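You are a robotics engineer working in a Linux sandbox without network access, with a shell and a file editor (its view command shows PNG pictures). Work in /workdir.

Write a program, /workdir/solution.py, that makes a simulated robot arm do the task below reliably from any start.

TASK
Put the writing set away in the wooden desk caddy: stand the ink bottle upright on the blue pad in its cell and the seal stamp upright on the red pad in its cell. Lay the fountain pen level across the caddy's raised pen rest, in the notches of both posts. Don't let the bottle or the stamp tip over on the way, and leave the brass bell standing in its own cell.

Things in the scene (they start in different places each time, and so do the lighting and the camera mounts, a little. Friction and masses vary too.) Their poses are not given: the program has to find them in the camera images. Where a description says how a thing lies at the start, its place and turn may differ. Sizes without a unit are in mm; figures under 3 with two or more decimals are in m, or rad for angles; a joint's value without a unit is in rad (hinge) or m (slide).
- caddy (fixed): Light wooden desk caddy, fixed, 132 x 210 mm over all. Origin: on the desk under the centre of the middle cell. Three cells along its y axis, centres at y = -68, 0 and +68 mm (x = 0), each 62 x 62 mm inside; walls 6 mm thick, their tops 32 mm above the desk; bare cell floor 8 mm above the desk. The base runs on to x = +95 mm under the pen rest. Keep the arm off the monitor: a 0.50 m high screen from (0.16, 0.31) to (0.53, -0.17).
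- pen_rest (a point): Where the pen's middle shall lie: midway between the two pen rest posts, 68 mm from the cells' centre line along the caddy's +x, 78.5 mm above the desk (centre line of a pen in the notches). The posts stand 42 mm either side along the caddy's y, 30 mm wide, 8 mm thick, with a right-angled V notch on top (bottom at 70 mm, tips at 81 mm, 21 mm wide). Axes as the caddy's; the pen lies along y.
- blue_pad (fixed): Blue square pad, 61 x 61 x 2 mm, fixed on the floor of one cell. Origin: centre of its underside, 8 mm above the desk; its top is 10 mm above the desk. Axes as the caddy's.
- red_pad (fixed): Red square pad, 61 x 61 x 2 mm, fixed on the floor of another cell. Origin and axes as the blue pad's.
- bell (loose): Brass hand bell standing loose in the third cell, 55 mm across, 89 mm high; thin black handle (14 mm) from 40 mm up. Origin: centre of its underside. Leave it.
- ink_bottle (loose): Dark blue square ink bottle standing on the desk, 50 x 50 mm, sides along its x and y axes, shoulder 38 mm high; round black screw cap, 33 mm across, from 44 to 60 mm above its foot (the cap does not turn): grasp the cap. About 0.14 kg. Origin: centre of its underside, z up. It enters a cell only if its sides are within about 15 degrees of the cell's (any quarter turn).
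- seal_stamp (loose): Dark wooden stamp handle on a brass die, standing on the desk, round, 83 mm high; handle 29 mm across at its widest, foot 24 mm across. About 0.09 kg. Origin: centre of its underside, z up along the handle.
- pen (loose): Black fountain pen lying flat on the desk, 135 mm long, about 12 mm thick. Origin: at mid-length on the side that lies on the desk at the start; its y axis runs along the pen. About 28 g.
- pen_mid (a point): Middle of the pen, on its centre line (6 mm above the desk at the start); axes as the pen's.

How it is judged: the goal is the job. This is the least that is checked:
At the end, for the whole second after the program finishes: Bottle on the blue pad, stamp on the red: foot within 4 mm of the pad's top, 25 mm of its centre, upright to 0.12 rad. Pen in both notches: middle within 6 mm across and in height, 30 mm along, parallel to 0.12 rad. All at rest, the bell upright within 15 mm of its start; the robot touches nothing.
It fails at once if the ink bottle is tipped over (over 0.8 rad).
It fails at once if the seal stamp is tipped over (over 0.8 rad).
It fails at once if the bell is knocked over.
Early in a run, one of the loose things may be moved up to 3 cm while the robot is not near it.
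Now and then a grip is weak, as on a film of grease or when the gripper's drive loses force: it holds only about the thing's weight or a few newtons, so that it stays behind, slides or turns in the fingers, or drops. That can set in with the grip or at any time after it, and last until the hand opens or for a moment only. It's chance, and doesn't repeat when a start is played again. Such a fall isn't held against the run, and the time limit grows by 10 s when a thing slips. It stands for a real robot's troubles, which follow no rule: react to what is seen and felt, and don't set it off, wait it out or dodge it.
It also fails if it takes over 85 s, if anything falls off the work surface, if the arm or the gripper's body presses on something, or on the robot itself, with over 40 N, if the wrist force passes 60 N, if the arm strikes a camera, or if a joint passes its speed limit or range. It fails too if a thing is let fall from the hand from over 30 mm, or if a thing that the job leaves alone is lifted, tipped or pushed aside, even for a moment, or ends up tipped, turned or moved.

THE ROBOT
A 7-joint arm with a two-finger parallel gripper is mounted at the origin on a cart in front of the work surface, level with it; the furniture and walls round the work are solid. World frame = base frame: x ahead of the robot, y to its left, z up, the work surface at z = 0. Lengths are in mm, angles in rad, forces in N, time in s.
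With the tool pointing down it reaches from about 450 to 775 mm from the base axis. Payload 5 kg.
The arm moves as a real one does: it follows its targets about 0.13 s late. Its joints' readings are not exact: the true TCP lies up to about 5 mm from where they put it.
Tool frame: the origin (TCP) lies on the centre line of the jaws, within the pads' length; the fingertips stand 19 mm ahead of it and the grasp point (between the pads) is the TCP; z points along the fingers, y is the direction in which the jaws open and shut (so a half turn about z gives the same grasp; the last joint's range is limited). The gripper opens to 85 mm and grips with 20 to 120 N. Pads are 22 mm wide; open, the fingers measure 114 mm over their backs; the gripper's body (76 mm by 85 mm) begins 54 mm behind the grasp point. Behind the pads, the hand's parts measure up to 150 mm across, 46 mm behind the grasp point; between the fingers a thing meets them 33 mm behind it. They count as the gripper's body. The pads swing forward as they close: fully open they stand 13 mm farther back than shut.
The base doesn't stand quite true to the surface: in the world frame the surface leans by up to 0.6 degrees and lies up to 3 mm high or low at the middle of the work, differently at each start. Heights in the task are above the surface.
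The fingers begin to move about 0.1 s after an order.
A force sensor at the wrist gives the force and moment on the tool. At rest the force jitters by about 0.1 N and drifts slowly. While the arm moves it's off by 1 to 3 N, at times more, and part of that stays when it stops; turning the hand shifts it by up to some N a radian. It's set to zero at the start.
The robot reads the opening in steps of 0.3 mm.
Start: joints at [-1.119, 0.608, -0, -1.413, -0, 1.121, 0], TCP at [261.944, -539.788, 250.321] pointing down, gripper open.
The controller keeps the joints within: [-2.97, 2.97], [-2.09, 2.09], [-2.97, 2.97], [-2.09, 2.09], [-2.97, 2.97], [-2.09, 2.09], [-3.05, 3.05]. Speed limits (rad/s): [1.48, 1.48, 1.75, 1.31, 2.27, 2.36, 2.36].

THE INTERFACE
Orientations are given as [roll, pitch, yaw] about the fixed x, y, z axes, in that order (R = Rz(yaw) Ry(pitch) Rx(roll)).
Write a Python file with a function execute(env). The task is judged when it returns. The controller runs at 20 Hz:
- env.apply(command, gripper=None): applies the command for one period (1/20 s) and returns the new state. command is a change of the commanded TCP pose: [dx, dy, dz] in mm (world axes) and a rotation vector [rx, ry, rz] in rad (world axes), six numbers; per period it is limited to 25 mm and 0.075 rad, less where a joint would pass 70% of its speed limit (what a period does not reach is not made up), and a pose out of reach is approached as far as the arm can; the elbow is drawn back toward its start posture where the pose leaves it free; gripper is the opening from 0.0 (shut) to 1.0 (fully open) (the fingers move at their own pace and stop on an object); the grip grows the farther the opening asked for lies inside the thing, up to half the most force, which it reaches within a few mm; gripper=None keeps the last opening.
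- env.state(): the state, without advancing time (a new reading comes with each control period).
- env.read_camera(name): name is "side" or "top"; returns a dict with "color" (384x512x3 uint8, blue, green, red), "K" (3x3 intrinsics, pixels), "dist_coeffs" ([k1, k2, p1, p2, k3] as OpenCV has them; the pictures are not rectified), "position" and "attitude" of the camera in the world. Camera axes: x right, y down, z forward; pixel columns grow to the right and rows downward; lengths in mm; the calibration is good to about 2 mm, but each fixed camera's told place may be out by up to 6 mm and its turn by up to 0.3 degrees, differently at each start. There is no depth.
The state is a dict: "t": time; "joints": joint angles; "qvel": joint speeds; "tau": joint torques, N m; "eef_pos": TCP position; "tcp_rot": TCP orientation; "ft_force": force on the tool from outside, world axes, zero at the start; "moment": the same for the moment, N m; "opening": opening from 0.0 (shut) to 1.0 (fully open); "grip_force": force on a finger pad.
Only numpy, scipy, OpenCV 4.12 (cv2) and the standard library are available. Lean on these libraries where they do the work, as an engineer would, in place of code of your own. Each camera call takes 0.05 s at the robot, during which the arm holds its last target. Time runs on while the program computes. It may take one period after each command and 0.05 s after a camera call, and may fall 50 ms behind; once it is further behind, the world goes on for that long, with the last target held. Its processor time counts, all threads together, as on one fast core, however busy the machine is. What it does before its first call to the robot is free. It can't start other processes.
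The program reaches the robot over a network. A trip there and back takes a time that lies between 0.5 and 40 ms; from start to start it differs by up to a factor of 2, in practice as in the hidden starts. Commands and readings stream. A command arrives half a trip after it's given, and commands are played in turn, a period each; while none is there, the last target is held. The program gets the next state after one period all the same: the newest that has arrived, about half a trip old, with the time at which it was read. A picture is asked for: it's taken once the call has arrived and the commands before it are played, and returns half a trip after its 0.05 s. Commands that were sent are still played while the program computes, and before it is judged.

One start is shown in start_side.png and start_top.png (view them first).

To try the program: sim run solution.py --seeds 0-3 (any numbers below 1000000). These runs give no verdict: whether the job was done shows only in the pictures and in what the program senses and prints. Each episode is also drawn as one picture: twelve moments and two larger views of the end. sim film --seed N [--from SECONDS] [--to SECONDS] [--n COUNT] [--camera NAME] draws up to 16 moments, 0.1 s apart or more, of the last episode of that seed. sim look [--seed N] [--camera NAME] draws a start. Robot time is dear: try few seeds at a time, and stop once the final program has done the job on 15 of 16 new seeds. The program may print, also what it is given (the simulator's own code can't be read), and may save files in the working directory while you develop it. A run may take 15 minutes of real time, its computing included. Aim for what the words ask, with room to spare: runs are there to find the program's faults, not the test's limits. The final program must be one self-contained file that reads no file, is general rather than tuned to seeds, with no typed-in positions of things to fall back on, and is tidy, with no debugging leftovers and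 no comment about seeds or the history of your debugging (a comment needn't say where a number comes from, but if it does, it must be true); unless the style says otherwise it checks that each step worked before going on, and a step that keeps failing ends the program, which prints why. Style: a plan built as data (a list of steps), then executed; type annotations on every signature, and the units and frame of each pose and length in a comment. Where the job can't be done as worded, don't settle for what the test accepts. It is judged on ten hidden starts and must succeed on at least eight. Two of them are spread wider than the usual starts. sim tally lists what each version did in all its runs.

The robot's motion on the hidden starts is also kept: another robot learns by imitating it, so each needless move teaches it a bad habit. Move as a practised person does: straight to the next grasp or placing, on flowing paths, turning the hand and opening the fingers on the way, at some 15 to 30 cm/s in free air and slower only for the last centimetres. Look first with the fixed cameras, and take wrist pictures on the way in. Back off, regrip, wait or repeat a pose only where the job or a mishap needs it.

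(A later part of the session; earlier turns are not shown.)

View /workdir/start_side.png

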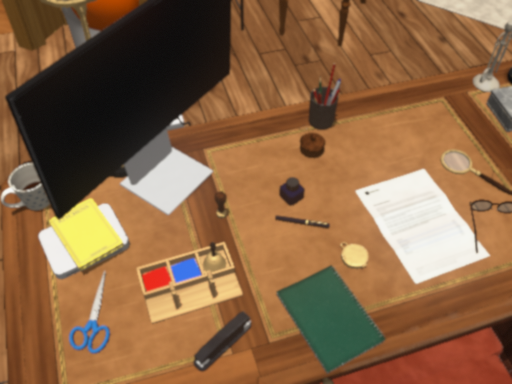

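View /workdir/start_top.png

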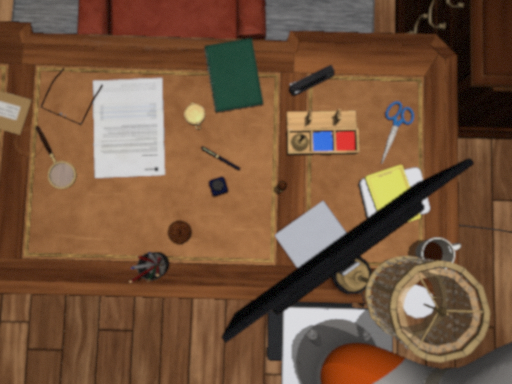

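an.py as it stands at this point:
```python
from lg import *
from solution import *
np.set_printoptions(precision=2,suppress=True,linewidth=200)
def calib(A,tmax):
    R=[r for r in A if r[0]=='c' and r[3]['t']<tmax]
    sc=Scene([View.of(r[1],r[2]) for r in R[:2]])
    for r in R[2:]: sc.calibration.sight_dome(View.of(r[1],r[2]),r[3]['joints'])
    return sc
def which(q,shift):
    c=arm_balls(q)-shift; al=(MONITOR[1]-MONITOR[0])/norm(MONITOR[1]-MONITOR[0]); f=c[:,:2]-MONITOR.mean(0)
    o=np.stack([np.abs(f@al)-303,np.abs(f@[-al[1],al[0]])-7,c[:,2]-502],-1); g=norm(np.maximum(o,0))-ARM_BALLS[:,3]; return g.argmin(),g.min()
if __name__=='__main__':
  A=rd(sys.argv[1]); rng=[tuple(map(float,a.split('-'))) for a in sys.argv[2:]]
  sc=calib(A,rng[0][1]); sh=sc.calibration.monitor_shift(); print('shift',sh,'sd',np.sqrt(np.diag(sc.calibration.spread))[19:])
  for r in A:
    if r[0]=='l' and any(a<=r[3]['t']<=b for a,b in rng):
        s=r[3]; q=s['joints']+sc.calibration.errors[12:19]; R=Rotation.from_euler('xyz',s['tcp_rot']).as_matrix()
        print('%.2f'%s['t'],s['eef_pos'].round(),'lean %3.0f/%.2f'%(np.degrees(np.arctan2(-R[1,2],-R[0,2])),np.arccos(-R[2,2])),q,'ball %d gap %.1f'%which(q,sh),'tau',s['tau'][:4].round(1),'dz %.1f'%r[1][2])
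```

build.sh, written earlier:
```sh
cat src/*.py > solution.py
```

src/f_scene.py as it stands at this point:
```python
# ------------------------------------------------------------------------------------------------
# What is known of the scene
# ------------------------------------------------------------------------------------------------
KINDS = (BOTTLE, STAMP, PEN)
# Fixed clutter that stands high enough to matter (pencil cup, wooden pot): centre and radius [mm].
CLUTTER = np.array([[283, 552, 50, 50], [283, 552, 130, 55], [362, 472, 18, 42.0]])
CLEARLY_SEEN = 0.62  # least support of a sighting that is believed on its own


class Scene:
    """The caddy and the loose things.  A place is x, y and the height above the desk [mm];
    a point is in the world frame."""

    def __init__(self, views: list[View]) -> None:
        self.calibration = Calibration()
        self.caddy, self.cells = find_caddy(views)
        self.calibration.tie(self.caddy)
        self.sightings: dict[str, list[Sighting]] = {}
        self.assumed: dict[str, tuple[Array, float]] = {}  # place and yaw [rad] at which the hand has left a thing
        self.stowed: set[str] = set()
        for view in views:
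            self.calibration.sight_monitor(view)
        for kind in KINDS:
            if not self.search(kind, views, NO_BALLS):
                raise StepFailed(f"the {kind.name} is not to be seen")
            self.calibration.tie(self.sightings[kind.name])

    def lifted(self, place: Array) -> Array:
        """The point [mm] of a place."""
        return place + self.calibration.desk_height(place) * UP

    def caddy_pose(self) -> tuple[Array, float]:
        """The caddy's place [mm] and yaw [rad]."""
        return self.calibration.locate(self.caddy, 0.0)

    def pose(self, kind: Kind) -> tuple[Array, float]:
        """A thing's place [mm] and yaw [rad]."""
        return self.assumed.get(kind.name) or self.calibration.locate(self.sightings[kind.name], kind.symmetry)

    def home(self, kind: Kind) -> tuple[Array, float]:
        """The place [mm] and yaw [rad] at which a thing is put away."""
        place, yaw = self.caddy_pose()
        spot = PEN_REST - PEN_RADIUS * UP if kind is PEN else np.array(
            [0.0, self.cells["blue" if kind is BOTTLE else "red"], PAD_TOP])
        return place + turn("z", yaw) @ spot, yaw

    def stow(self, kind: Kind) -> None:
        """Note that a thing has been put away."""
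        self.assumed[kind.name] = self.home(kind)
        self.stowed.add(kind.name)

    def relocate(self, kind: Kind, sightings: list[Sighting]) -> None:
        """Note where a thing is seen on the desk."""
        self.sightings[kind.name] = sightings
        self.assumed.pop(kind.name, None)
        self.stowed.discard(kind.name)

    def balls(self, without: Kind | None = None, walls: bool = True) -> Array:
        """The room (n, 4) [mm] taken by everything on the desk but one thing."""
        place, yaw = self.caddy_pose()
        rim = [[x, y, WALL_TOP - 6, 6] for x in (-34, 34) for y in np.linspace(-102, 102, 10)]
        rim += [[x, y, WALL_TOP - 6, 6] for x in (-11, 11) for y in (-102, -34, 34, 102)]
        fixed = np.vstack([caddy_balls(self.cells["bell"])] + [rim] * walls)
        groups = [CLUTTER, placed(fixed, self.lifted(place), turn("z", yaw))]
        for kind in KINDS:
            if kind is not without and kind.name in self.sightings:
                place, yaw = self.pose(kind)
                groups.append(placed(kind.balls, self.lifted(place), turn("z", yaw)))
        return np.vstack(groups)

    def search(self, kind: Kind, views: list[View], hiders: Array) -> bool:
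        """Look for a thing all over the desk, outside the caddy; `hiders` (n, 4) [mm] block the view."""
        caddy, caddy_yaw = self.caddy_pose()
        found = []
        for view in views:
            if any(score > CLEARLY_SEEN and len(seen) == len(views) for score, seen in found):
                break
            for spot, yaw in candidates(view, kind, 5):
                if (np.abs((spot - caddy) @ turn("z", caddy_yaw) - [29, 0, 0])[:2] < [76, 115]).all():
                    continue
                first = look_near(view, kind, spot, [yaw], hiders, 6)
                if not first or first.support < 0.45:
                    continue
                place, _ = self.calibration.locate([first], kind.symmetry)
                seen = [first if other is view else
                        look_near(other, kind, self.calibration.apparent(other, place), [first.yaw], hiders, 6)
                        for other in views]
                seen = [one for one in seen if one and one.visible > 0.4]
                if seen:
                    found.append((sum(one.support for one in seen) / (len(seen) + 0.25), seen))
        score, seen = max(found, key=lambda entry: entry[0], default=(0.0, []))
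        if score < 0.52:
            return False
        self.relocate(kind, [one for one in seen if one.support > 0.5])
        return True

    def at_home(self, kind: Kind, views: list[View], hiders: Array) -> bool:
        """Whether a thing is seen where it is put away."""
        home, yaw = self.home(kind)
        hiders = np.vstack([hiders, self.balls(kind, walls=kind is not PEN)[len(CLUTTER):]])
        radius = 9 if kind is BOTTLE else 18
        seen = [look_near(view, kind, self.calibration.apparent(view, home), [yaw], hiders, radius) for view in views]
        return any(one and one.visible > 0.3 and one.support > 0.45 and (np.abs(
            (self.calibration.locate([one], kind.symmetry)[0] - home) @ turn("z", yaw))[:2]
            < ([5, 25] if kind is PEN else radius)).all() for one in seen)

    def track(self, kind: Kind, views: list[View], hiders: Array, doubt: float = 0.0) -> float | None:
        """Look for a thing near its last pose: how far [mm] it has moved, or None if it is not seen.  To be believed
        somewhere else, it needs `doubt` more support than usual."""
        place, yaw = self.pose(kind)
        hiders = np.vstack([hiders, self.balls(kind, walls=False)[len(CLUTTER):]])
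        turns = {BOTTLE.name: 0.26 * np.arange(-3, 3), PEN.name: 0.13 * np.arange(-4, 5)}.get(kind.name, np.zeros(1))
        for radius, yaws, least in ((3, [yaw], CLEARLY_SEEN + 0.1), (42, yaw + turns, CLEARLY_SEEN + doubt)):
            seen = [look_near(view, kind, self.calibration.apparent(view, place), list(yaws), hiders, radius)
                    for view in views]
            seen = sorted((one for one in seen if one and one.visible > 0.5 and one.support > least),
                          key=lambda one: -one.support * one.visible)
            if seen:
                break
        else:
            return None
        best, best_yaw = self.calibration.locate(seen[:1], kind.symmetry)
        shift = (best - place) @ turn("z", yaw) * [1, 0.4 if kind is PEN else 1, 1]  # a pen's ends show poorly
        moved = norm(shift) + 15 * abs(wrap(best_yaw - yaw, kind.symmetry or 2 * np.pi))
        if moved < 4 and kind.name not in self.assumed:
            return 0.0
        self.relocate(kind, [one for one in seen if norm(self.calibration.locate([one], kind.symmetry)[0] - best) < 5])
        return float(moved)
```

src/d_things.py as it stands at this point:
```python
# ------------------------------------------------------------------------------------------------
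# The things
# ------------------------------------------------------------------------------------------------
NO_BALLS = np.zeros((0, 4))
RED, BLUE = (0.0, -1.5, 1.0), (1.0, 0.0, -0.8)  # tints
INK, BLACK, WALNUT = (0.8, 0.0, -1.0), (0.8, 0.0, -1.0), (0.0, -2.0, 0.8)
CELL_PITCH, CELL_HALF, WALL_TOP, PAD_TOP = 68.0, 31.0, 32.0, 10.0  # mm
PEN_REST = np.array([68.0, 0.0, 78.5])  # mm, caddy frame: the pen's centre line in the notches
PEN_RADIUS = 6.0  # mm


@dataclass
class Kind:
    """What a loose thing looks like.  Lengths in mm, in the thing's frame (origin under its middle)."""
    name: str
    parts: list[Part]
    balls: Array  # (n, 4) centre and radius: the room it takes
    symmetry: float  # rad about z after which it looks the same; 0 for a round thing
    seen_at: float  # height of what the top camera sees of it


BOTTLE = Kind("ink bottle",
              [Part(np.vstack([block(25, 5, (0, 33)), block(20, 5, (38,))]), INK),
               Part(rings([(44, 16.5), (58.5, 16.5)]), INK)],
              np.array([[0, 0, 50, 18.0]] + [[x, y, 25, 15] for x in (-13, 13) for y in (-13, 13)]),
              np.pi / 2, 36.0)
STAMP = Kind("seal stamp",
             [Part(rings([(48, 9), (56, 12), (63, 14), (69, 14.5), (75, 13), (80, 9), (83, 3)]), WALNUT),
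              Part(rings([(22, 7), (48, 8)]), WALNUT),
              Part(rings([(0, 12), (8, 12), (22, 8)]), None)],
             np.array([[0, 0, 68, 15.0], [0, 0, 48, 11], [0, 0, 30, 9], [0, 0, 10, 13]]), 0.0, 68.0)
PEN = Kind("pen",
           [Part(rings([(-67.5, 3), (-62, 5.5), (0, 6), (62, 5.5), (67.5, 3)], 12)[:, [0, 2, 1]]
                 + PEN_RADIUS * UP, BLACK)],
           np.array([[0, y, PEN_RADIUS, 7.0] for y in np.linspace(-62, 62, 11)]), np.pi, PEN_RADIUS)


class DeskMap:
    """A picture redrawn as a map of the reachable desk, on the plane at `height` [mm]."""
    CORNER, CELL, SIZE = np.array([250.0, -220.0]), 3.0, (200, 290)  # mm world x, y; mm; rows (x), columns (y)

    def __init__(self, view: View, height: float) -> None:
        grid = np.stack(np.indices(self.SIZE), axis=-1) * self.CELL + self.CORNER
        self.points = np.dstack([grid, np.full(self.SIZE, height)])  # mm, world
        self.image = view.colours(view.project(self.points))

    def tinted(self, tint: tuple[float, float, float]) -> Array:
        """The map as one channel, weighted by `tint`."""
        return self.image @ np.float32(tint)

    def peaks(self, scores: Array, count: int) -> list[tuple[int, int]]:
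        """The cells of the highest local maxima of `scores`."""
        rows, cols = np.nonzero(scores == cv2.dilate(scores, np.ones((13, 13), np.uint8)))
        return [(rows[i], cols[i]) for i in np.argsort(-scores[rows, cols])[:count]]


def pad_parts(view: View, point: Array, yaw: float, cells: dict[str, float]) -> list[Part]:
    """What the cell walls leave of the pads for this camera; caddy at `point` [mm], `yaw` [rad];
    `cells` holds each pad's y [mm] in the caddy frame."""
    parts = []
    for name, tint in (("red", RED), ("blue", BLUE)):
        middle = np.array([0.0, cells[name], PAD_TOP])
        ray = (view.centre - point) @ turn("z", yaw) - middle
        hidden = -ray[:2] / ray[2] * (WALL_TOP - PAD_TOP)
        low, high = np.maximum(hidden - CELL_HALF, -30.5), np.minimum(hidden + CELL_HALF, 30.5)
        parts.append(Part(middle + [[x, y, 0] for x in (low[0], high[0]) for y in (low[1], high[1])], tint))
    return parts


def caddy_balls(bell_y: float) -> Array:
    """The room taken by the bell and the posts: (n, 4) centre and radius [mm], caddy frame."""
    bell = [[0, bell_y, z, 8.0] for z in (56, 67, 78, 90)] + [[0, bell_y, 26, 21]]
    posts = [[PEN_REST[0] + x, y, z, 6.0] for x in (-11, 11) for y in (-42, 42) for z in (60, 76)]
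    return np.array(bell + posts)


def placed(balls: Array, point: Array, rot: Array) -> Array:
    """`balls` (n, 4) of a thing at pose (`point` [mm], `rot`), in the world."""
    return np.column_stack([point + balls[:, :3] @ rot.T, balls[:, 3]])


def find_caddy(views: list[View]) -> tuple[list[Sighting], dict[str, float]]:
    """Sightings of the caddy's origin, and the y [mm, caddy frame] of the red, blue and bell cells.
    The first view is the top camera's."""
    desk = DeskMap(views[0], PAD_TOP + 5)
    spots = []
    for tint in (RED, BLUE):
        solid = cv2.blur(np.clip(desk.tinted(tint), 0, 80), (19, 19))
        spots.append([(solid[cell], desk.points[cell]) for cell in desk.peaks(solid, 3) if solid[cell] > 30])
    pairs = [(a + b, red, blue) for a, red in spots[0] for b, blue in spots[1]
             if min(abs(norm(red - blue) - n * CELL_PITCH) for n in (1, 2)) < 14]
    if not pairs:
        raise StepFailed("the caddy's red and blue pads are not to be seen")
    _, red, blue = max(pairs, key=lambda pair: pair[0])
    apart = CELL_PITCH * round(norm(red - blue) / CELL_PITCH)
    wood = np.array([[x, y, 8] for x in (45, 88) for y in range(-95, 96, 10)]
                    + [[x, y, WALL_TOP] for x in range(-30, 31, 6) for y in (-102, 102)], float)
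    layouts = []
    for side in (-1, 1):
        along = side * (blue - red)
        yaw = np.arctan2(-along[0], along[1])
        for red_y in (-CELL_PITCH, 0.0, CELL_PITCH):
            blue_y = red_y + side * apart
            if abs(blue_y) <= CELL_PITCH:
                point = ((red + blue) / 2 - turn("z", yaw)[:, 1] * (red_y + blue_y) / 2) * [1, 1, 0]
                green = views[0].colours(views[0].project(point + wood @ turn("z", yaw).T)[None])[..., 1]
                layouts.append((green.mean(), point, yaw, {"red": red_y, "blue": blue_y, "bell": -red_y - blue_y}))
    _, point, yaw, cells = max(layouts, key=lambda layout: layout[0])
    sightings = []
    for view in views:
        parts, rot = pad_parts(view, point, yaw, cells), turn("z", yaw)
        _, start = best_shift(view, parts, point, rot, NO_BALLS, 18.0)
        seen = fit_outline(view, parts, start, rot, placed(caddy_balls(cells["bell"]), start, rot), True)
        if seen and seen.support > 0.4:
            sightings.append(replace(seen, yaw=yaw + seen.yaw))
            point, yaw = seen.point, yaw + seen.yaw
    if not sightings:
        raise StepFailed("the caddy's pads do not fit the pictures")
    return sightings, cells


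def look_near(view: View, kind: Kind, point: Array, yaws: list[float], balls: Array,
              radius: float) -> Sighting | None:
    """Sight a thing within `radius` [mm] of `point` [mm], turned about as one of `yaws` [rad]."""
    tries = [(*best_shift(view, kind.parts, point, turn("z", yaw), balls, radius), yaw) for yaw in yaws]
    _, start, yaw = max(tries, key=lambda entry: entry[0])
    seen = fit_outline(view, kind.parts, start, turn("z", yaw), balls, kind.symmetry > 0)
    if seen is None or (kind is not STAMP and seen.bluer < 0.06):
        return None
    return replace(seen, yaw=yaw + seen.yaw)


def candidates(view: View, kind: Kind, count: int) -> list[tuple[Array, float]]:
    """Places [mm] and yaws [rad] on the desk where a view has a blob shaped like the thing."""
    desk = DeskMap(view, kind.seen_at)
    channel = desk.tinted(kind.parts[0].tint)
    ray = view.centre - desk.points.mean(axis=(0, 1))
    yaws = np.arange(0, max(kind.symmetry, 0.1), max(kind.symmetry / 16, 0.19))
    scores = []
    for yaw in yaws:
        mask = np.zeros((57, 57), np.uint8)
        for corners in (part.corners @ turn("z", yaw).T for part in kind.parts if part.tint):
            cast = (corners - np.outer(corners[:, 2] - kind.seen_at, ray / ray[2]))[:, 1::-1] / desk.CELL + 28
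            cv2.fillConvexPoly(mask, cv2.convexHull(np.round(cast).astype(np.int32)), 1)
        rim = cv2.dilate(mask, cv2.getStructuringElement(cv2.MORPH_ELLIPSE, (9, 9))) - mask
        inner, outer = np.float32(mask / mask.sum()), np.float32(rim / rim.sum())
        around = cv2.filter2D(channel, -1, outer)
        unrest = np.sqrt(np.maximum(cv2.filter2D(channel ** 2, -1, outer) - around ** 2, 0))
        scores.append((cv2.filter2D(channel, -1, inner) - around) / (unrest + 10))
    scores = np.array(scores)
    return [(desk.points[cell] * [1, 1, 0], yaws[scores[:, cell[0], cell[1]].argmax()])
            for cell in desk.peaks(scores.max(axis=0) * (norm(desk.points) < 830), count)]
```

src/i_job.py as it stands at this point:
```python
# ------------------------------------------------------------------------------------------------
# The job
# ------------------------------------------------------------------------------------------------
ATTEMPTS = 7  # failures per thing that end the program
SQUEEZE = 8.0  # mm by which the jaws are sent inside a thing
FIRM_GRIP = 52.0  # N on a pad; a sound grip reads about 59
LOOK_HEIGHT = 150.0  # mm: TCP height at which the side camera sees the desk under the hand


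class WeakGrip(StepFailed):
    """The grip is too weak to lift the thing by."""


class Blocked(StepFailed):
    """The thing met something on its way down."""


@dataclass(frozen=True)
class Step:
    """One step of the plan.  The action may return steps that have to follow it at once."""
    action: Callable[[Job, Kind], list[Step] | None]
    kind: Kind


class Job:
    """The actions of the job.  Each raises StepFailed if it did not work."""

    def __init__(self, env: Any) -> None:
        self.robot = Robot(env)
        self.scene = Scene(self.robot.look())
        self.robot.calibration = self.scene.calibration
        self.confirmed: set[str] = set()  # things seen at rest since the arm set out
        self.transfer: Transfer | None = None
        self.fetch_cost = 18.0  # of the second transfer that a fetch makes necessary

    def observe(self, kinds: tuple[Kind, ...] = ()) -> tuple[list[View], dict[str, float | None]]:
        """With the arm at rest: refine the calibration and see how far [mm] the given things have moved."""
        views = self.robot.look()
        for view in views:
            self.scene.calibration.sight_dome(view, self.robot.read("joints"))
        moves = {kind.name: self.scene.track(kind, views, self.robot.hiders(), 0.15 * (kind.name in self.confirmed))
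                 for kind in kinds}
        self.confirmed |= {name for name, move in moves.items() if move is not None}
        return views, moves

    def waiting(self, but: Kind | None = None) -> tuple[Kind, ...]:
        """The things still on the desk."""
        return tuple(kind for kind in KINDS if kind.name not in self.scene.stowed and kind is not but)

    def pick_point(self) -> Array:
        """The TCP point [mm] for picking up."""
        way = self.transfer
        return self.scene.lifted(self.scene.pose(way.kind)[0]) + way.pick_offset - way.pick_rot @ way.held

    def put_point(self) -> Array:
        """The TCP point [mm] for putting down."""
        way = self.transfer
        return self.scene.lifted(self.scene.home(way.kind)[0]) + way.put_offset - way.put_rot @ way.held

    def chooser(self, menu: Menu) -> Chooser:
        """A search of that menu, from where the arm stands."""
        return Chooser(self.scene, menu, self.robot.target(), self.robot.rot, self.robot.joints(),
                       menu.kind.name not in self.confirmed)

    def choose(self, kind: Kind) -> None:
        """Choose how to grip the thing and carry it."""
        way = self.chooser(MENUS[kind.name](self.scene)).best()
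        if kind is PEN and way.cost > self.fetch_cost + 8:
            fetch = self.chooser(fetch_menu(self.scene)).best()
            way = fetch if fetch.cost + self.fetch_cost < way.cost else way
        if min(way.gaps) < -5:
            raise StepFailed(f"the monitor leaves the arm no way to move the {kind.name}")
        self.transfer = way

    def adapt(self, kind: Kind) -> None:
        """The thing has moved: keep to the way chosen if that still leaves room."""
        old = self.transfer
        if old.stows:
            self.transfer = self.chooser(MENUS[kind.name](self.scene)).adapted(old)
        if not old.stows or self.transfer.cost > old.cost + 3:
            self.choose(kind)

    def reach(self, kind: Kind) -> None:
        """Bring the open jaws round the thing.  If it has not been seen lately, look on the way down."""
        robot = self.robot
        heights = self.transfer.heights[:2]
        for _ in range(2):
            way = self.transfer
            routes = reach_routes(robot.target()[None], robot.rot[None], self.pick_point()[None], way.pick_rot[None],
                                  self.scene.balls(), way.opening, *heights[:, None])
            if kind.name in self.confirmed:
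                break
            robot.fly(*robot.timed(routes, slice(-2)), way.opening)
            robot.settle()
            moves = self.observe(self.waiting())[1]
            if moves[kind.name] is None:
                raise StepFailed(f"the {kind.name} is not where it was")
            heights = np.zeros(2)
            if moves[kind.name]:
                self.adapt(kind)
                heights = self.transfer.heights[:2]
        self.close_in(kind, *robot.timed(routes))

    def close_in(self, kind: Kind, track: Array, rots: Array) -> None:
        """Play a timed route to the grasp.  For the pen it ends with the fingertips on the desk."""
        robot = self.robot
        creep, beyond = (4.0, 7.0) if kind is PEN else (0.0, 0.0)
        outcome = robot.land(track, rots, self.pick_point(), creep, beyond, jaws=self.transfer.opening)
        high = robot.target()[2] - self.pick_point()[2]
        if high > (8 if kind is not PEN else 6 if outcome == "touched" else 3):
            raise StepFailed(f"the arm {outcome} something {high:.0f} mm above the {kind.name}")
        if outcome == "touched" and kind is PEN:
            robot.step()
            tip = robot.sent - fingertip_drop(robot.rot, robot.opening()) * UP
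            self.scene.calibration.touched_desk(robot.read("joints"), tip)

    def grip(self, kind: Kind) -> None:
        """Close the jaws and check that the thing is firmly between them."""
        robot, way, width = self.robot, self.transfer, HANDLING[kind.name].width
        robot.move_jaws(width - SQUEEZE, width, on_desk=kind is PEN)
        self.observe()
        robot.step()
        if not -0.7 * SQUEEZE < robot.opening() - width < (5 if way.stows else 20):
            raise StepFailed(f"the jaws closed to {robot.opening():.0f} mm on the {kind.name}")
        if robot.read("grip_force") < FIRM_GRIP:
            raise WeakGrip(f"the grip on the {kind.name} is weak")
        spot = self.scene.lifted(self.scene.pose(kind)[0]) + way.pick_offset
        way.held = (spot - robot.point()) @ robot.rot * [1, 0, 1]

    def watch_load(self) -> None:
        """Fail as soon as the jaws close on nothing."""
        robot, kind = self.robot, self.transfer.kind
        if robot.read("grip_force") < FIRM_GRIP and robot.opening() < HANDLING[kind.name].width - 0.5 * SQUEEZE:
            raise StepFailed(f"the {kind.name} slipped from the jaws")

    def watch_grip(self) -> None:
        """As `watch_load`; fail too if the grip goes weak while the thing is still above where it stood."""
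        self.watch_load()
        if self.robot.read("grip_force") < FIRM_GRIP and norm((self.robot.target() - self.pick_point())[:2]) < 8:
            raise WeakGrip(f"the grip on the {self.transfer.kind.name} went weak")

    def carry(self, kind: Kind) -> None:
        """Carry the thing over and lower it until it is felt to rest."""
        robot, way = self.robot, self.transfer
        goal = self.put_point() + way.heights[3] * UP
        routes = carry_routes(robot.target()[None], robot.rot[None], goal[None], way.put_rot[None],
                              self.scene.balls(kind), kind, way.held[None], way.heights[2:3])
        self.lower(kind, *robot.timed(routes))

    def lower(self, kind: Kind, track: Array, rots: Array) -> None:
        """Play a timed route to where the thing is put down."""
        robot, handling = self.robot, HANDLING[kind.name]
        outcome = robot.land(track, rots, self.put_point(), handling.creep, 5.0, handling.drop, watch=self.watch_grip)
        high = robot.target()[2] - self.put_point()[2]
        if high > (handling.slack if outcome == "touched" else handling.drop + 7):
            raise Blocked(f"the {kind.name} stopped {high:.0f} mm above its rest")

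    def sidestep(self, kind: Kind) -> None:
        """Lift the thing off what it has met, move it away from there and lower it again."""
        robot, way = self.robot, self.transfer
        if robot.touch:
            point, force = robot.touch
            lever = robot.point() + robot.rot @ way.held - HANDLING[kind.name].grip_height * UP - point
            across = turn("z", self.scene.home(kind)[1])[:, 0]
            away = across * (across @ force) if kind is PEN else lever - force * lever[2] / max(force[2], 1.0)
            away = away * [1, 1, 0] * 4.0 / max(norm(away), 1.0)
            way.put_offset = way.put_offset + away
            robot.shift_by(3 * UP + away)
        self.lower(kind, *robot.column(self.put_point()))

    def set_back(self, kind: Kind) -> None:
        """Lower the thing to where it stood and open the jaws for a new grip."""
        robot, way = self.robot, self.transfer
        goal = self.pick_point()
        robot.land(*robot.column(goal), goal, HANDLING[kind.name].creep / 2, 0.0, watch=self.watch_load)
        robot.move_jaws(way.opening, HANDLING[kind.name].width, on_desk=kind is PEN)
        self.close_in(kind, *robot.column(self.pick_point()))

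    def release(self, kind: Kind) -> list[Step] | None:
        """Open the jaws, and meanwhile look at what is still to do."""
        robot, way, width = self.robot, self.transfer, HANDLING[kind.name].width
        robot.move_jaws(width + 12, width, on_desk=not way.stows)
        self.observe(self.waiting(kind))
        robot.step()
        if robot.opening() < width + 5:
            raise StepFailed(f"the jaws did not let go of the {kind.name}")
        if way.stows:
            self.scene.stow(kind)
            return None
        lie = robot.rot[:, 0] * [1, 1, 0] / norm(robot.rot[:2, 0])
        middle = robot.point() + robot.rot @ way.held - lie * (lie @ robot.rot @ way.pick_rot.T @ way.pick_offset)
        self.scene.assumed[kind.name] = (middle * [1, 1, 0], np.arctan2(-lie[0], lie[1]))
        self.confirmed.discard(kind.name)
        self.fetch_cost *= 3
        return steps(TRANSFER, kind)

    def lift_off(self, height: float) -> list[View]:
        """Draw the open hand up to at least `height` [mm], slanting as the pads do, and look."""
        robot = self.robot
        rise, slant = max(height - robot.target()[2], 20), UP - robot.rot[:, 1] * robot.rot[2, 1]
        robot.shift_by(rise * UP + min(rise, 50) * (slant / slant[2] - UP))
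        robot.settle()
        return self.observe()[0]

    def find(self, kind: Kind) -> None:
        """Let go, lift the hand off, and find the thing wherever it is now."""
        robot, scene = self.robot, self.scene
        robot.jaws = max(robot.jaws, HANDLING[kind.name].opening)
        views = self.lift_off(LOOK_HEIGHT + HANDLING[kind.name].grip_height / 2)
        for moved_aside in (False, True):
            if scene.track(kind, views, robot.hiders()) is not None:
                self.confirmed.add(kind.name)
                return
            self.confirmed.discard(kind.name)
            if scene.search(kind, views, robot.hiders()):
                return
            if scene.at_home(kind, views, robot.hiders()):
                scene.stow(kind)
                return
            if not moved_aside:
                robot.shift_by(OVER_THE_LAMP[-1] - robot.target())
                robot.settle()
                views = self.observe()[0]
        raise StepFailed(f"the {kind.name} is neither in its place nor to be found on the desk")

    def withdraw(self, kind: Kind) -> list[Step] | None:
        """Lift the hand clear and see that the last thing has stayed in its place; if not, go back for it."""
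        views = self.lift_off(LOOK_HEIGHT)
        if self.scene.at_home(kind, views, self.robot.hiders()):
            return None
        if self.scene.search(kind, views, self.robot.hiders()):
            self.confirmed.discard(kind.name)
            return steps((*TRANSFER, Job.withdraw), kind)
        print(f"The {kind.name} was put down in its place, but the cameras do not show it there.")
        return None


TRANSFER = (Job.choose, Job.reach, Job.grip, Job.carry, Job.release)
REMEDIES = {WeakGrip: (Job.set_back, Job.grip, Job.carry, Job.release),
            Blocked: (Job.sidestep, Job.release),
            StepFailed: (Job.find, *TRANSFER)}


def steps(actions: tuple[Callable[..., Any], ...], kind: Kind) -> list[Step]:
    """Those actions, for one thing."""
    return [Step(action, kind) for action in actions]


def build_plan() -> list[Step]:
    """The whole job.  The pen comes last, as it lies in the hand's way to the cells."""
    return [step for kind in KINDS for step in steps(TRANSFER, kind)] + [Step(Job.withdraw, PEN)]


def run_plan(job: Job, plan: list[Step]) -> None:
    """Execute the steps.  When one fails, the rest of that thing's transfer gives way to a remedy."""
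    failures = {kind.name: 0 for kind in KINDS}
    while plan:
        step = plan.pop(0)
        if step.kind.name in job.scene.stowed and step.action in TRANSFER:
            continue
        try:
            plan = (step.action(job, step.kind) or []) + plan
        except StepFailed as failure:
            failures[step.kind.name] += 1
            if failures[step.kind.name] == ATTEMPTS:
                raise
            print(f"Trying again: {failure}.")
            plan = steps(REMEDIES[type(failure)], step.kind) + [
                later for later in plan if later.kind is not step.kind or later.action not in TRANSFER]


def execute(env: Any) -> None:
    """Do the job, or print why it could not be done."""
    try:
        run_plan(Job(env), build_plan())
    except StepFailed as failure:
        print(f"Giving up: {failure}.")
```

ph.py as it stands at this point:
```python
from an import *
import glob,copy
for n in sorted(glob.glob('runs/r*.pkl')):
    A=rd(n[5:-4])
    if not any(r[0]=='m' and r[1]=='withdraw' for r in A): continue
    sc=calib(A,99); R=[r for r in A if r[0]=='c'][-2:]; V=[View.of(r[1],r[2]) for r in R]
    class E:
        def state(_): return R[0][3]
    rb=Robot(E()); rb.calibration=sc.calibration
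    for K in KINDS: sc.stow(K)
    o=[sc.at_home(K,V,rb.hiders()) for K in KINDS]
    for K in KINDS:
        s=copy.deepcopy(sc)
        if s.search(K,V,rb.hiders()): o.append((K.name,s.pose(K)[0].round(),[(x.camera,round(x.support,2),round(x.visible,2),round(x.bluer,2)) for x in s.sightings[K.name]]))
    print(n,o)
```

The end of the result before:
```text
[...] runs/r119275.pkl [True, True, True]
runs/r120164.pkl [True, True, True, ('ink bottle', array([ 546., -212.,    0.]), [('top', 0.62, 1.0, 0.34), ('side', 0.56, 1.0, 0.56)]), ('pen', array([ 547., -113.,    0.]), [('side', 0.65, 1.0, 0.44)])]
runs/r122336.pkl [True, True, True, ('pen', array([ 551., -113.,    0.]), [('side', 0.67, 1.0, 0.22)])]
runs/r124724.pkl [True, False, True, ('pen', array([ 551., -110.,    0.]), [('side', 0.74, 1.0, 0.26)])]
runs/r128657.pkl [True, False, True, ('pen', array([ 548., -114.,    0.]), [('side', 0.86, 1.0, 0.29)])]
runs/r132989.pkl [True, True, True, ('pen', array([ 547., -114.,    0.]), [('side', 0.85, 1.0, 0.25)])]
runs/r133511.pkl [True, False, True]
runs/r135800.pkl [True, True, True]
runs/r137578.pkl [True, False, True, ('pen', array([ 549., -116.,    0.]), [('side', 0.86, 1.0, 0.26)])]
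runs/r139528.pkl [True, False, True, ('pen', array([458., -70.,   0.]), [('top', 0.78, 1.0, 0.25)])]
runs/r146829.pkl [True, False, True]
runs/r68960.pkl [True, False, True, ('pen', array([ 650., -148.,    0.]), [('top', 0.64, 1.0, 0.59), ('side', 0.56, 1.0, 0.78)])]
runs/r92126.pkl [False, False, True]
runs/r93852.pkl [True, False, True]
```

```bash
cd /workdir && python3 - <<'EOF'
def sub(f,a,b):
    s=open(f).read(); assert s.count(a)==1,(f,a,s.count(a)); open(f,'w').write(s.replace(a,b))
g='src/g_plan.py'; j='src/i_job.py'; h='src/h_robot.py'; f='src/f_scene.py'
sub(f,"CLEARLY_SEEN =","""# The monitor's rim, which would otherwise be taken for a pen: centre and radius [mm].
MONITOR_RIM = np.array([[*(MONITOR[0] + share * (MONITOR[1] - MONITOR[0])), z, 32.0]
                        for share in np.linspace(0, 1, 14) for z in np.linspace(120, MONITOR_TOP, 10)
                        if share in (0, 1) or z in (120, MONITOR_TOP)])
STRAY = 160.0  # mm: farthest that a dropped thing is looked for from the line between its place and its home
CLEARLY_SEEN =""")
sub(f,'''        """Look for a thing all over the desk, outside the caddy; `hiders` (n, 4) [mm] block the view."""
        caddy, caddy_yaw = self.caddy_pose()
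        found = []
''','''        """Look for a thing all over the desk, outside the caddy; `hiders` (n, 4) [mm] block the view."""
        (caddy, caddy_yaw), hiders = self.caddy_pose(), np.vstack([hiders, MONITOR_RIM])
        way = np.linspace(self.pose(kind)[0], self.home(kind)[0], 12) if kind.name in self.sightings else None
        found = []
''')
sub(f,"""                    continue
                first =""","""                    continue
                if way is not None and norm((way - spot)[:, :2]).min() > STRAY:
                    continue
                first =""")
sub(f,"""        radius = 9 if kind is BOTTLE else 18
        seen = [look_near(view, kind, self""","""        radius = 9 if kind is BOTTLE else 18
        looks = STAMP_ON_PAD if kind is STAMP else kind
        seen = [look_near(view, looks, self""")
sub('src/d_things.py','PEN = Kind("pen",','STAMP_ON_PAD = replace(STAMP, parts=[replace(part, tint=part.tint and (0.0, 0.0, -1.0)) for part in STAMP.parts])\nPEN = Kind("pen",')
sub('src/d_things.py','(kind is not STAMP and seen.bluer','(kind.name != STAMP.name and seen.bluer')
sub(j,'''        views = self.lift_off(LOOK_HEIGHT + HANDLING[kind.name].grip_height / 2)
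        for moved_aside in (False, True):
''','''        over_home = norm((robot.target() - self.put_point())[:2]) < 15 and self.transfer.kind is kind
        views = self.lift_off(LOOK_HEIGHT + HANDLING[kind.name].grip_height / 2)
        for moved_aside in (False, True):
            if over_home and scene.at_home(kind, views, robot.hiders()):
                scene.stow(kind)
                return
''')
sub(j,"        over_home = norm((robot.target() - self.put_point())[:2]) < 15 and self.transfer.kind is kind\n","        over_home = norm((robot.target() - scene.home(kind)[0])[:2]) < 60\n")
sub(j,'''            if scene.at_home(kind, views, robot.hiders()):
                scene.stow(kind)
                return
            if not moved_aside''','''            if not moved_aside''')
EOF
sh build.sh; OMP_NUM_THREADS=1 python3 ph.py; cat > ph2.py <<'EOF'
from an import *
import glob,copy
# at_home with the arm away: at the last grip (bottle and stamp in, pen out) and at the first grip (all out)
for n in sorted(glob.glob('runs/r*.pkl')):
    A=rd(n[5:-4])
    if not any(r[0]=='m' and r[1]=='withdraw' for r in A): continue
    sc=calib(A,99); o=[]
    for k in (-1,0):
        tg=[r[2] for r in A if r[0]=='m' and r[1]=='grip'][k]
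        R=[r for r in A if r[0]=='c' and r[3]['t']>tg][:2]; V=[View.of(r[1],r[2]) for r in R]
        class E:
            def state(_): return R[0][3]
        rb=Robot(E()); rb.calibration=sc.calibration
        o.append([int(sc.at_home(K,V,rb.hiders())) for K in KINDS])
    print(n,o)
EOF
OMP_NUM_THREADS=1 python3 ph2.py
```

```text
runs/r110870.pkl [True, True, True]
runs/r113744.pkl [True, True, True]
runs/r114613.pkl [True, True, True]
runs/r119275.pkl [True, True, True]
runs/r120164.pkl [True, True, True]
runs/r122336.pkl [True, True, True]
runs/r124724.pkl [True, True, True]
runs/r128657.pkl [True, True, True]
runs/r132989.pkl [True, True, True]
runs/r133511.pkl [True, True, True]
runs/r135800.pkl [True, True, True]
runs/r137578.pkl [True, True, True]
runs/r139528.pkl [True, False, True]
runs/r146829.pkl [True, True, True]
runs/r68960.pkl [True, True, True]
runs/r92126.pkl [False, False, True]
runs/r93852.pkl [True, True, True]
runs/r110870.pkl [[1, 1, 0], [1, 1, 0]]
runs/r113744.pkl [[1, 1, 0], [1, 1, 0]]
runs/r114613.pkl [[1, 1, 1], [1, 1, 0]]
runs/r119275.pkl [[1, 1, 0], [1, 0, 0]]
runs/r120164.pkl [[1, 1, 1], [1, 1, 0]]
runs/r122336.pkl [[1, 1, 1], [1, 0, 1]]
runs/r124724.pkl [[1, 1, 0], [1, 0, 0]]
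runs/r128657.pkl [[1, 1, 0], [1, 1, 0]]
runs/r132989.pkl [[1, 1, 1], [1, 1, 0]]
runs/r133511.pkl [[1, 1, 0], [1, 0, 0]]
runs/r135800.pkl [[1, 1, 0], [1, 1, 0]]
runs/r137578.pkl [[1, 1, 0], [1, 0, 0]]
runs/r139528.pkl [[1, 1, 0], [1, 0, 0]]
runs/r146829.pkl [[1, 1, 0], [1, 0, 0]]
runs/r68960.pkl [[1, 1, 0], [1, 1, 0]]
runs/r92126.pkl [[1, 1, 0], [1, 0, 0]]
runs/r93852.pkl [[1, 1, 0], [1, 1, 0]]
```

```bash
cd /workdir && cat > ph3.py <<'EOF'
from an import *
import glob,copy
res={K.name:{0:[],1:[]} for K in KINDS}
for n in sorted(glob.glob('runs/r*.pkl')):
    A=rd(n[5:-4])
    if not any(r[0]=='m' and r[1]=='withdraw' for r in A): continue
    sc=calib(A,99); G=[r[2] for r in A if r[0]=='m' and r[1]=='grip']; C=[r for r in A if r[0]=='c']; V0=[View.of(r[1],r[2]) for r in C[:2]]
    for tg,truth in ((G[0],(0,0,0)),(G[-1],(1,1,0)),(C[-2][3]['t']-.01,(1,1,1))):
        R=[r for r in C if r[3]['t']>tg][:2]; V=[View.of(r[1],r[2]) for r in R]
        class E:
            def state(_): return R[0][3]
        rb=Robot(E()); rb.calibration=sc.calibration
        for K,t in zip(KINDS,truth):
            home,yaw=sc.home(K); vals=[]
            for v,v0 in zip(V,V0):
                best=9
                for dx,dy in [(x,y) for x in (-4,0,4) for y in (-4,0,4)] if K is not STAMP else [(x,y) for x in (-8,-4,0,4) for y in (-4,0,4,8,12)]:
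                    P=sc.calibration.apparent(v,home)+(K.balls[:,:3][K.balls[:,2]>(20 if K is STAMP else 0)]+[dx,dy,0])@turn('z',yaw).T
                    s=v.shows(P,rb.hiders())
                    if s.mean()<.5: continue
                    a=v.colours(v.project(P[s])[None])[0].max(axis=1)/np.median(v0.image[...,2])
                    best=min(best,np.percentile(a,70))
                vals.append(best)
            res[K.name][t].append(min(vals))
for k in res:
    for t in (0,1): print(k,t,np.sort(res[k][t]))
EOF
OMP_NUM_THREADS=1 python3 ph3.py
```

```text
ink bottle 0 [1.2  1.2  1.21 1.23 1.27 1.27 1.32 1.34 1.34 1.35 1.38 1.38 1.39 1.41 1.43 1.44 1.44]
ink bottle 1 [0.17 0.21 0.22 0.24 0.24 0.24 0.24 0.25 0.26 0.28 0.29 0.29 0.29 0.31 0.31 0.31 0.31 0.32 0.33 0.33 0.33 0.33 0.35 0.36 0.37 0.38 0.38 0.38 0.38 0.39 0.4  0.46 0.49 0.57]
seal stamp 0 [1.13 1.13 1.15 1.17 1.24 1.27 1.28 1.31 1.34 1.35 1.35 1.37 1.4  1.41 1.42 1.43 1.44]
seal stamp 1 [0.17 0.21 0.22 0.23 0.23 0.25 0.26 0.27 0.28 0.29 0.3  0.31 0.31 0.32 0.32 0.33 0.34 0.34 0.34 0.35 0.35 0.36 0.37 0.38 0.38 0.39 0.39 0.44 0.47 0.47 0.48 0.5  0.51 9.  ]
pen 0 [0.64 0.64 0.72 0.72 0.73 0.73 0.74 0.74 0.74 0.74 0.74 0.75 0.78 0.79 0.85 0.85 0.85 0.85 0.88 0.89 0.9  0.91 0.91 0.92 0.95 0.95 1.01 1.02 1.04 1.04 1.06 1.07 1.43 1.44]
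pen 1 [0.25 0.3  0.3  0.31 0.32 0.32 0.33 0.35 0.37 0.39 0.51 0.54 0.54 0.58 0.62 0.64 0.68]
```

```bash
cd /workdir && sed -i 's/np.percentile(a,70)/np.percentile(a,55)/' ph3.py && OMP_NUM_THREADS=1 python3 ph3.py | tail -2; python3 - <<'EOF'
def sub(f,a,b):
    s=open(f).read(); assert s.count(a)==1,(f,a,s.count(a)); open(f,'w').write(s.replace(a,b))
g='src/g_plan.py'; j='src/i_job.py'; h='src/h_robot.py'; f='src/f_scene.py'
sub('src/d_things.py','STAMP_ON_PAD = replace(STAMP, parts=[replace(part, tint=part.tint and (0.0, 0.0, -1.0)) for part in STAMP.parts])\n','')
sub('src/d_things.py','(kind.name != STAMP.name and seen.bluer','(kind is not STAMP and seen.bluer')
s=open(f).read(); a=s.index("    def at_home("); b=s.index("    def track(")
s=s[:a]+'''    def at_home(self, kind: Kind, views: list[View], hiders: Array) -> bool | None:
        """Whether a thing is seen where it is put away, darker than any shadow on the caddy; None if that is hidden."""
        home, yaw = self.home(kind)
        spots = kind.balls[kind.balls[:, 2] > (20 if kind is STAMP else 0), :3]
        span = (-8, -4, 0, 4, 8) if kind is STAMP else (-4, 0, 4)  # mm
        verdicts = []
        for view in views:
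            middle, dark = self.calibration.apparent(view, home), 0.56 * np.median(view.image[::8, ::8, 2])
            for points in (middle + (spots + [x, y, 0]) @ turn("z", yaw).T for x in span for y in span):
                shown = view.shows(points, hiders)
                if shown.mean() > 0.5:
                    verdicts.append(np.mean(view.colours(view.project(points[shown])[None]).max(axis=2) < dark) > 0.55)
        return any(verdicts) if verdicts else None

'''+s[b:]
open(f,'w').write(s)
s=open(j).read(); a=s.index("    def withdraw("); b=s.index("TRANSFER = (")
s=s[:a]+'''    def withdraw(self, _: Kind) -> list[Step] | None:
        """Lift the hand clear and see that each thing has stayed in its place; go back for one that has not."""
        views = self.lift_off(LOOK_HEIGHT)
        for kind in KINDS:
            if self.scene.at_home(kind, views, self.robot.hiders()) is False:
                if self.scene.search(kind, views, self.robot.hiders()):
                    self.confirmed.discard(kind.name)
                    return steps((*TRANSFER, Job.withdraw), kind)
                print(f"The {kind.name} was put down in its place, but the cameras do not show it there.")
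        return None


'''+s[b:]
open(j,'w').write(s)
s=open('dev_tail.txt').read(); a=s.index("    home, yaw = self.home(kind); hid"); b=s.index("Scene.at_home = _a")
s=s[:a]+"    r = _ah(self, kind, views, hiders); _notes.append(r); return r\n"+s[b:]
open('dev_tail.txt','w').write(s)
EOF
sh build.sh; OMP_NUM_THREADS=1 python3 ph.py | cut -d' ' -f2- | sort | uniq -c;  OMP_NUM_THREADS=1 python3 ph2.py | cut -d' ' -f2- | sort | uniq -c; sim run dev.py --seeds 100-107 2>&1 | grep -v -e drawn -e printed
```

```text
pen 0 [0.63 0.63 0.71 0.71 0.73 0.73 0.73 0.73 0.73 0.73 0.74 0.74 0.78 0.78 0.83 0.84 0.84 0.85 0.86 0.87 0.89 0.89 0.9  0.91 0.93 0.94 1.01 1.01 1.03 1.04 1.04 1.05 1.39 1.41]
pen 1 [0.24 0.28 0.29 0.29 0.3  0.31 0.31 0.32 0.33 0.33 0.33 0.34 0.37 0.5  0.53 0.55 0.59]
      1 [False, True, False]
      1 [True, None, True]
      1 [True, True, False]
     14 [True, True, True]
     17 [[1, 1, 0], [0, 0, 0]]
seed 100: ran (30.81 s, 0.97 s of it while the program computed)
  peaks (forces smoothed over 0.04 s; joint_speed as a share of its limit): {'wrist_N': 20.3, 'joint_speed': 0.44}
    log r121543
      0.0 ink bottle cost 12.8 gaps 18 16 9 pick  99/0.26 put  61/0.26 h [15. 60. 19.  0.] [409. 294.] [571. 110.]
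            track pen 19.7
      7.7   reach    gap 15.8/15.8 F 2 open 52.0 grip 0 q6 0.84
     12.2   carry    gap 8.8/9.0 F 24 open 30.2 grip 58 q6 0.82 touched 0.7 [-2.5  0.5 16.5]
     12.6 seal stamp cost 7.3 gaps 24 24 12 pick 155/0.48 put 105/0.48 h [15.  1. 15.  0.] [539. 364.] [569.  46.]
     15.2   reach    gap 9.3/29.9 F 3 open 47.9 grip 0 q6 0.68
     20.0   carry    gap 10.2/10.2 F 5 open 27.2 grip 21 q6 0.66 arrived -5.0 
     20.3 pen cost 7.4 gaps 10 14 15 pick -167/0.23 put 151/0.39 h [21.  6. 49.  0.] [485. 434.] [639. 112.]
     23.8   reach    gap 9.5/14.2 F 24 open 28.1 grip 0 q6 0.54 touched 1.8 [-3.4 -2.4 14. ] desk 1.9
     28.3   carry    gap 14.7/15.9 F 8 open 9.5 grip 59 q6 0.47 touched 1.1 [ 2.8 -0.6  5.5]
     29.4   withdraw gap 15.3/17.0 F 2 open 23.9 grip 0 q6 0.47 True True True
seed 101: ran (35.04 s, 1.52 s of it while the program computed)
  peaks (forces smoothed over 0.04 s; joint_speed as a share of its limit): {'wrist_N': 24.69, 'joint_speed': 0.52}
    log r134927
      0.0 ink bottle cost 8.8 gaps 31 31 21 pick 134/0.22 put 140/0.22 h [15. 84. 21.  0.] [440. 375.] [605. 202.]
            track ink bottle 29.5
            track seal stamp None
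      6.5 ink bottle cost 3.9 gaps 23 22 19 pick 127/0.22 put 135/0.22 h [15.  0. 18.  0.] [414. 361.] [604. 204.]
      7.7   reach    gap 23.1/23.1 F 3 open 52.0 grip 0 q6 0.76
     11.7   carry    gap 20.5/20.6 F 24 open 30.2 grip 58 q6 0.74 touched 1.2 [-5.7 -0.8 17. ]
     12.0 seal stamp cost 5.6 gaps 19 19 17 pick  78/0.53 put 140/0.53 h [19.  3. 15.  0.] [327. 329.] [619. 138.]
     14.3   reach    gap 19.9/19.9 F 2 open 47.9 grip 0 q6 0.74
     18.3   carry    gap 20.6/20.8 F 19 open 25.7 grip 58 q6 0.52 touched 1.2 [-2.3 -0.3 13.4]
     18.6 FETCH cost 11.8 gaps 9 8 10 pick -169/0.31 put -180/0.31 h [17.  9. 66.  0.] [618. 345.] [686. 154.]
     22.0   reach    gap 8.2/8.6 F 19 open 34.9 grip 0 q6 0.40 touched -1.1 [-3.  -1.2 10. ] desk -0.5
     25.1   carry    gap 7.9/11.6 F 33 open 8.9 grip 59 q6 0.32 touched -1.0 [-6.8 -2.5 18.9]
     25.4 pen cost 8.0 gaps 9 11 14 pick -177/0.13 put 175/0.39 h [60. 60. 42.  0.] [515. 367.] [686. 154.]
            track pen 3.9
     26.7 pen cost 6.2 gaps 28 12 12 pick -176/0.14 put 173/0.39 h [15.  0. 30.  0.] [517. 364.] [686. 154.]
     28.3   reach    gap 11.0/11.5 F 24 open 28.1 grip 0 q6 0.32 touched -0.7 [-3.6 -1.4 13. ] desk 0.2
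     32.5   carry    gap 11.8/13.3 F 29 open 9.5 grip 15 q6 0.43 touched 0.4 [-10.   -1.2  16.9]
     33.6   withdraw gap 14.9/30.5 F 2 open 23.9 grip 0 q6 0.43 True True True
seed 102: ran (35.52 s, 1.68 s of it while the program computed)
  peaks (forces smoothed over 0.04 s; joint_speed as a share of its limit): {'wrist_N': 27.58, 'joint_speed': 0.56}
    log r138052
      0.0 ink bottle cost 17.7 gaps 14 23 6 pick  53/0.31 put 123/0.31 h [20. 64. 15.  0.] [405. 276.] [625.  79.]
            track ink bottle 22.8
      6.7 ink bottle cost 11.3 gaps 15 21 8 pick  53/0.33 put 123/0.33 h [15.  0. 15.  0.] [380. 273.] [623.  80.]
      7.8   reach    gap 22.6/22.6 F 3 open 52.0 grip 0 q6 1.02
      8.5   carry    gap 23.1/23.1 F 12 open 31.6 grip 14 q6 1.00
    Trying again: the grip on the ink bottle went weak.
      8.9   set_back gap 23.1/23.5 F 1 open 47.9 grip 0 q6 1.00
     13.3   carry    gap 8.8/9.1 F 20 open 29.9 grip 58 q6 0.70 touched 1.2 [-4.5  0.5 13.9]
     13.6 seal stamp cost 6.3 gaps 18 19 15 pick 137/0.28 put 125/0.28 h [20.  0. 16.  0.] [510. 247.] [617. 148.]
     15.5   reach    gap 9.6/19.0 F 3 open 47.9 grip 0 q6 0.64
     18.7   carry    gap 17.6/17.8 F 18 open 26.3 grip 59 q6 0.62 touched 0.6 [-0.7 -0.2 12.7]
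     19.0 FETCH cost 10.4 gaps 13 8 16 pick 172/0.21 put 132/0.21 h [30. 69. 24.  0.] [606. 252.] [691.  86.]
     22.8   reach    gap 8.8/9.6 F 21 open 33.4 grip 0 q6 0.45 touched 0.0 [-2.8 -0.1 10.8] desk 0.1
     26.2   carry    gap 10.4/18.6 F 34 open 9.5 grip 59 q6 0.45 touched 0.7 [-6.  -0.8 21.5]
     26.5 pen cost 5.2 gaps 14 20 11 pick 161/0.18 put 165/0.47 h [19. 71. 15.  0.] [485. 340.] [691.  86.]
            track pen 5.8
     27.8 pen cost 4.5 gaps 14 19 11 pick 164/0.17 put 165/0.47 h [15.  0. 15.  0.] [491. 336.] [691.  86.]
     29.4   reach    gap 18.7/19.5 F 20 open 28.1 grip 0 q6 0.53 touched -0.5 [-2.3 -0.5 10.4] desk 0.2
     33.0   carry    gap 12.2/12.7 F 7 open 9.5 grip 2 q6 0.31 touched 2.1 [2.8 0.5 5.1]
     34.1   withdraw gap 10.9/11.2 F 2 open 23.9 grip 0 q6 0.31 True True True
seed 103: ran (31.3 s, 0.95 s of it while the program computed)
  peaks (forces smoothed over 0.04 s; joint_speed as a share of its limit): {'wrist_N': 22.43, 'joint_speed': 0.53}
    log r105754
      0.0 ink bottle cost 12.3 gaps 16 16 13 pick 120/0.38 put  73/0.38 h [21. 86. 15.  0.] [381. 366.] [550.  57.]
            track pen 12.9
      7.6   reach    gap 17.5/17.5 F 3 open 52.0 grip 0 q6 0.91
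     12.6   carry    gap 14.1/14.4 F 20 open 29.9 grip 58 q6 0.89 touched -0.1 [-1.7  1.5 12.9]
            track pen 7.6
     12.9 seal stamp cost 5.6 gaps 27 21 21 pick 168/0.31 put  89/0.31 h [21.  0. 17.  0.] [609. 289.] [529. 120.]
     15.4   reach    gap 15.4/26.4 F 3 open 47.9 grip 0 q6 0.60
     19.8   carry    gap 20.4/20.4 F 25 open 26.3 grip 59 q6 0.59 touched -0.7 [ 0.1 -0.8 17.6]
     20.1 pen cost 8.5 gaps 12 13 22 pick -140/0.31 put 144/0.27 h [47.  6. 24.  0.] [504. 441.] [593. 143.]
     24.0   reach    gap 13.6/14.4 F 28 open 28.1 grip 0 q6 0.39 touched 3.2 [-3.5 -3.1 13.3] desk 2.7
     28.8   carry    gap 14.8/22.3 F 12 open 9.2 grip 59 q6 0.37 touched -0.2 [2.3 0.9 5.1]
     29.9   withdraw gap 22.1/27.7 F 2 open 23.9 grip 0 q6 0.59 True True True
seed 104: ran (30.47 s, 0.97 s of it while the program computed)
  peaks (forces smoothed over 0.04 s; joint_speed as a share of its limit): {'wrist_N': 17.46, 'joint_speed': 0.52}
    log r71125
      0.0 ink bottle cost 12.4 gaps 13 28 10 pick  76/0.48 put 118/0.48 h [ 48. 121.  17.   0.] [376. 299.] [612.  59.]
            track seal stamp 21.7
      7.5   reach    gap 28.6/28.6 F 3 open 52.0 grip 0 q6 1.12
     11.9   carry    gap 10.3/10.6 F 17 open 29.9 grip 58 q6 0.68 touched -0.5 [-2.6  0.4 11.6]
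     12.3 seal stamp cost 5.6 gaps 17 23 15 pick  97/0.37 put 121/0.37 h [16.  6. 15.  0.] [431. 354.] [613. 126.]
     14.7   reach    gap 10.4/26.8 F 3 open 47.9 grip 0 q6 0.67
     18.5   carry    gap 18.0/18.1 F 21 open 26.3 grip 59 q6 0.73 touched -0.1 [-1.3  0.8 14.8]
     18.8 pen cost 16.2 gaps 16 7 8 pick -172/0.28 put 161/0.37 h [15. 50. 34.  0.] [597. 314.] [682.  59.]
     22.8   reach    gap 8.6/10.0 F 15 open 28.1 grip 0 q6 0.46 touched 2.0 [-1.4 -1.   5.3] desk 1.2
     27.9   carry    gap 9.7/10.0 F 10 open 9.2 grip 59 q6 0.45 touched -0.7 [3.4 0.1 5.2]
     29.1   withdraw gap 9.8/14.6 F 2 open 23.9 grip 0 q6 0.46 True True True
seed 105: ran (29.24 s, 1.03 s of it while the program computed)
  peaks (forces smoothed over 0.04 s; joint_speed as a share of its limit): {'wrist_N': 14.14, 'joint_speed': 0.42}
    log r158345
      0.0 ink bottle cost 9.4 gaps 16 22 13 pick 180/0.42 put 137/0.42 h [15. 89. 17.  0.] [516. 463.] [622.  98.]
            track pen 8.1
      7.8   reach    gap 26.8/26.8 F 3 open 52.0 grip 0 q6 0.57
     12.3   carry    gap 12.6/12.7 F 17 open 30.4 grip 59 q6 0.50 touched -0.5 [-0.6  0.8  7.8]
     12.7 seal stamp cost 16.8 gaps 18 22 4 pick  89/0.47 put 111/0.47 h [33.  0. 15.  0.] [420. 289.] [644. -36.]
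     15.0   reach    gap 11.6/25.2 F 2 open 47.9 grip 0 q6 0.50
     19.2   carry    gap 3.8/3.8 F 9 open 25.7 grip 58 q6 0.71 cramped 3.8 
     19.5 pen cost 16.3 gaps 12 8 9 pick 122/0.44 put 138/0.46 h [15. 14. 19.  0.] [518. 244.] [700.  42.]
     23.2   reach    gap 2.6/11.0 F 17 open 28.1 grip 0 q6 0.71 touched 1.8 [-1.7 -0.3  9.4] desk 0.9
     26.8   carry    gap 6.4/6.8 F 9 open 8.9 grip 59 q6 0.59 touched 1.9 [3.7 0.8 6.3]
     27.8   withdraw gap 7.2/17.2 F 2 open 23.9 grip 0 q6 0.59 True True True
seed 106: ran (28.72 s, 1.15 s of it while the program computed)
  peaks (forces smoothed over 0.04 s; joint_speed as a share of its limit): {'wrist_N': 22.34, 'joint_speed': 0.43}
    log r47147
      0.0 ink bottle cost 8.8 gaps 22 24 20 pick 168/0.41 put 127/0.41 h [19. 72. 15.  0.] [513. 434.] [584. 115.]
            track pen 22.8
      8.0   reach    gap 25.5/25.5 F 3 open 52.0 grip 0 q6 0.66
     12.4   carry    gap 18.6/18.7 F 17 open 30.2 grip 59 q6 0.60 touched -1.1 [-0.2 -1.4  6.7]
            track pen None
     12.8 seal stamp cost 3.4 gaps 22 26 22 pick  75/0.30 put 112/0.30 h [15.  0. 15.  0.] [381. 328.] [573. 184.]
     15.0   reach    gap 18.4/26.8 F 2 open 47.9 grip 0 q6 0.60
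     18.4   carry    gap 23.2/23.4 F 15 open 25.7 grip 58 q6 0.82 touched 0.8 [-1.  -0.1  5.5]
            track pen None
     18.7 pen cost 15.8 gaps 10 8 15 pick 127/0.30 put -176/0.22 h [37.  0. 50.  0.] [506. 212.] [651. 128.]
     22.0   reach    gap 8.3/9.4 F 28 open 28.1 grip 0 q6 0.59 touched 1.5 [-4.3  0.7 15.5] desk 0.4
     26.2   carry    gap 10.2/17.2 F 16 open 8.9 grip 59 q6 0.58 touched 1.7 [-4.3 -0.8  6.4]
     27.3   withdraw gap 17.2/27.3 F 2 open 23.9 grip 0 q6 0.61 True True True
seed 107: ran (32.42 s, 1.36 s of it while the program computed)
  peaks (forces smoothed over 0.04 s; joint_speed as a share of its limit): {'wrist_N': 14.48, 'joint_speed': 0.48}
    log r103932
      0.0 ink bottle cost 21.0 gaps 28 25 6 pick -153/0.41 put 120/0.41 h [17. 68. 28. 11.] [522. 439.] [650.  -4.]
            track ink bottle 21.1
      6.9 ink bottle cost 14.6 gaps 20 20 5 pick -152/0.41 put 122/0.41 h [15.  0. 20. 10.] [522. 422.] [651.  -2.]
      8.2   reach    gap 20.9/20.9 F 3 open 52.0 grip 0 q6 0.29
     13.6   carry    gap 3.7/3.7 F 7 open 30.2 grip 59 q6 0.27 cramped 6.3 
     13.9 seal stamp cost 9.8 gaps 15 22 13 pick 144/0.35 put 120/0.35 h [15. 22. 18.  0.] [506. 307.] [632.  64.]
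     16.5   reach    gap 3.7/22.8 F 3 open 47.9 grip 0 q6 0.62
     20.7   carry    gap 12.1/12.1 F 19 open 26.0 grip 59 q6 0.63 touched 0.4 [-0.8  0.2 12.1]
     21.0 pen cost 21.7 gaps 21 7 10 pick -167/0.34 put 169/0.34 h [59. 74. 66.  0.] [607. 313.] [697.  83.]
     25.3   reach    gap 7.8/9.2 F 18 open 28.1 grip 0 q6 0.35 touched 2.1 [-2.3 -0.4  8. ] desk 0.9
     29.9   carry    gap 10.1/11.9 F 9 open 9.2 grip 59 q6 0.34 touched 0.1 [3.7 1.2 5.9]
     31.0   withdraw gap 11.9/19.2 F 2 open 23.9 grip 0 q6 0.50 True True True
8 run
```

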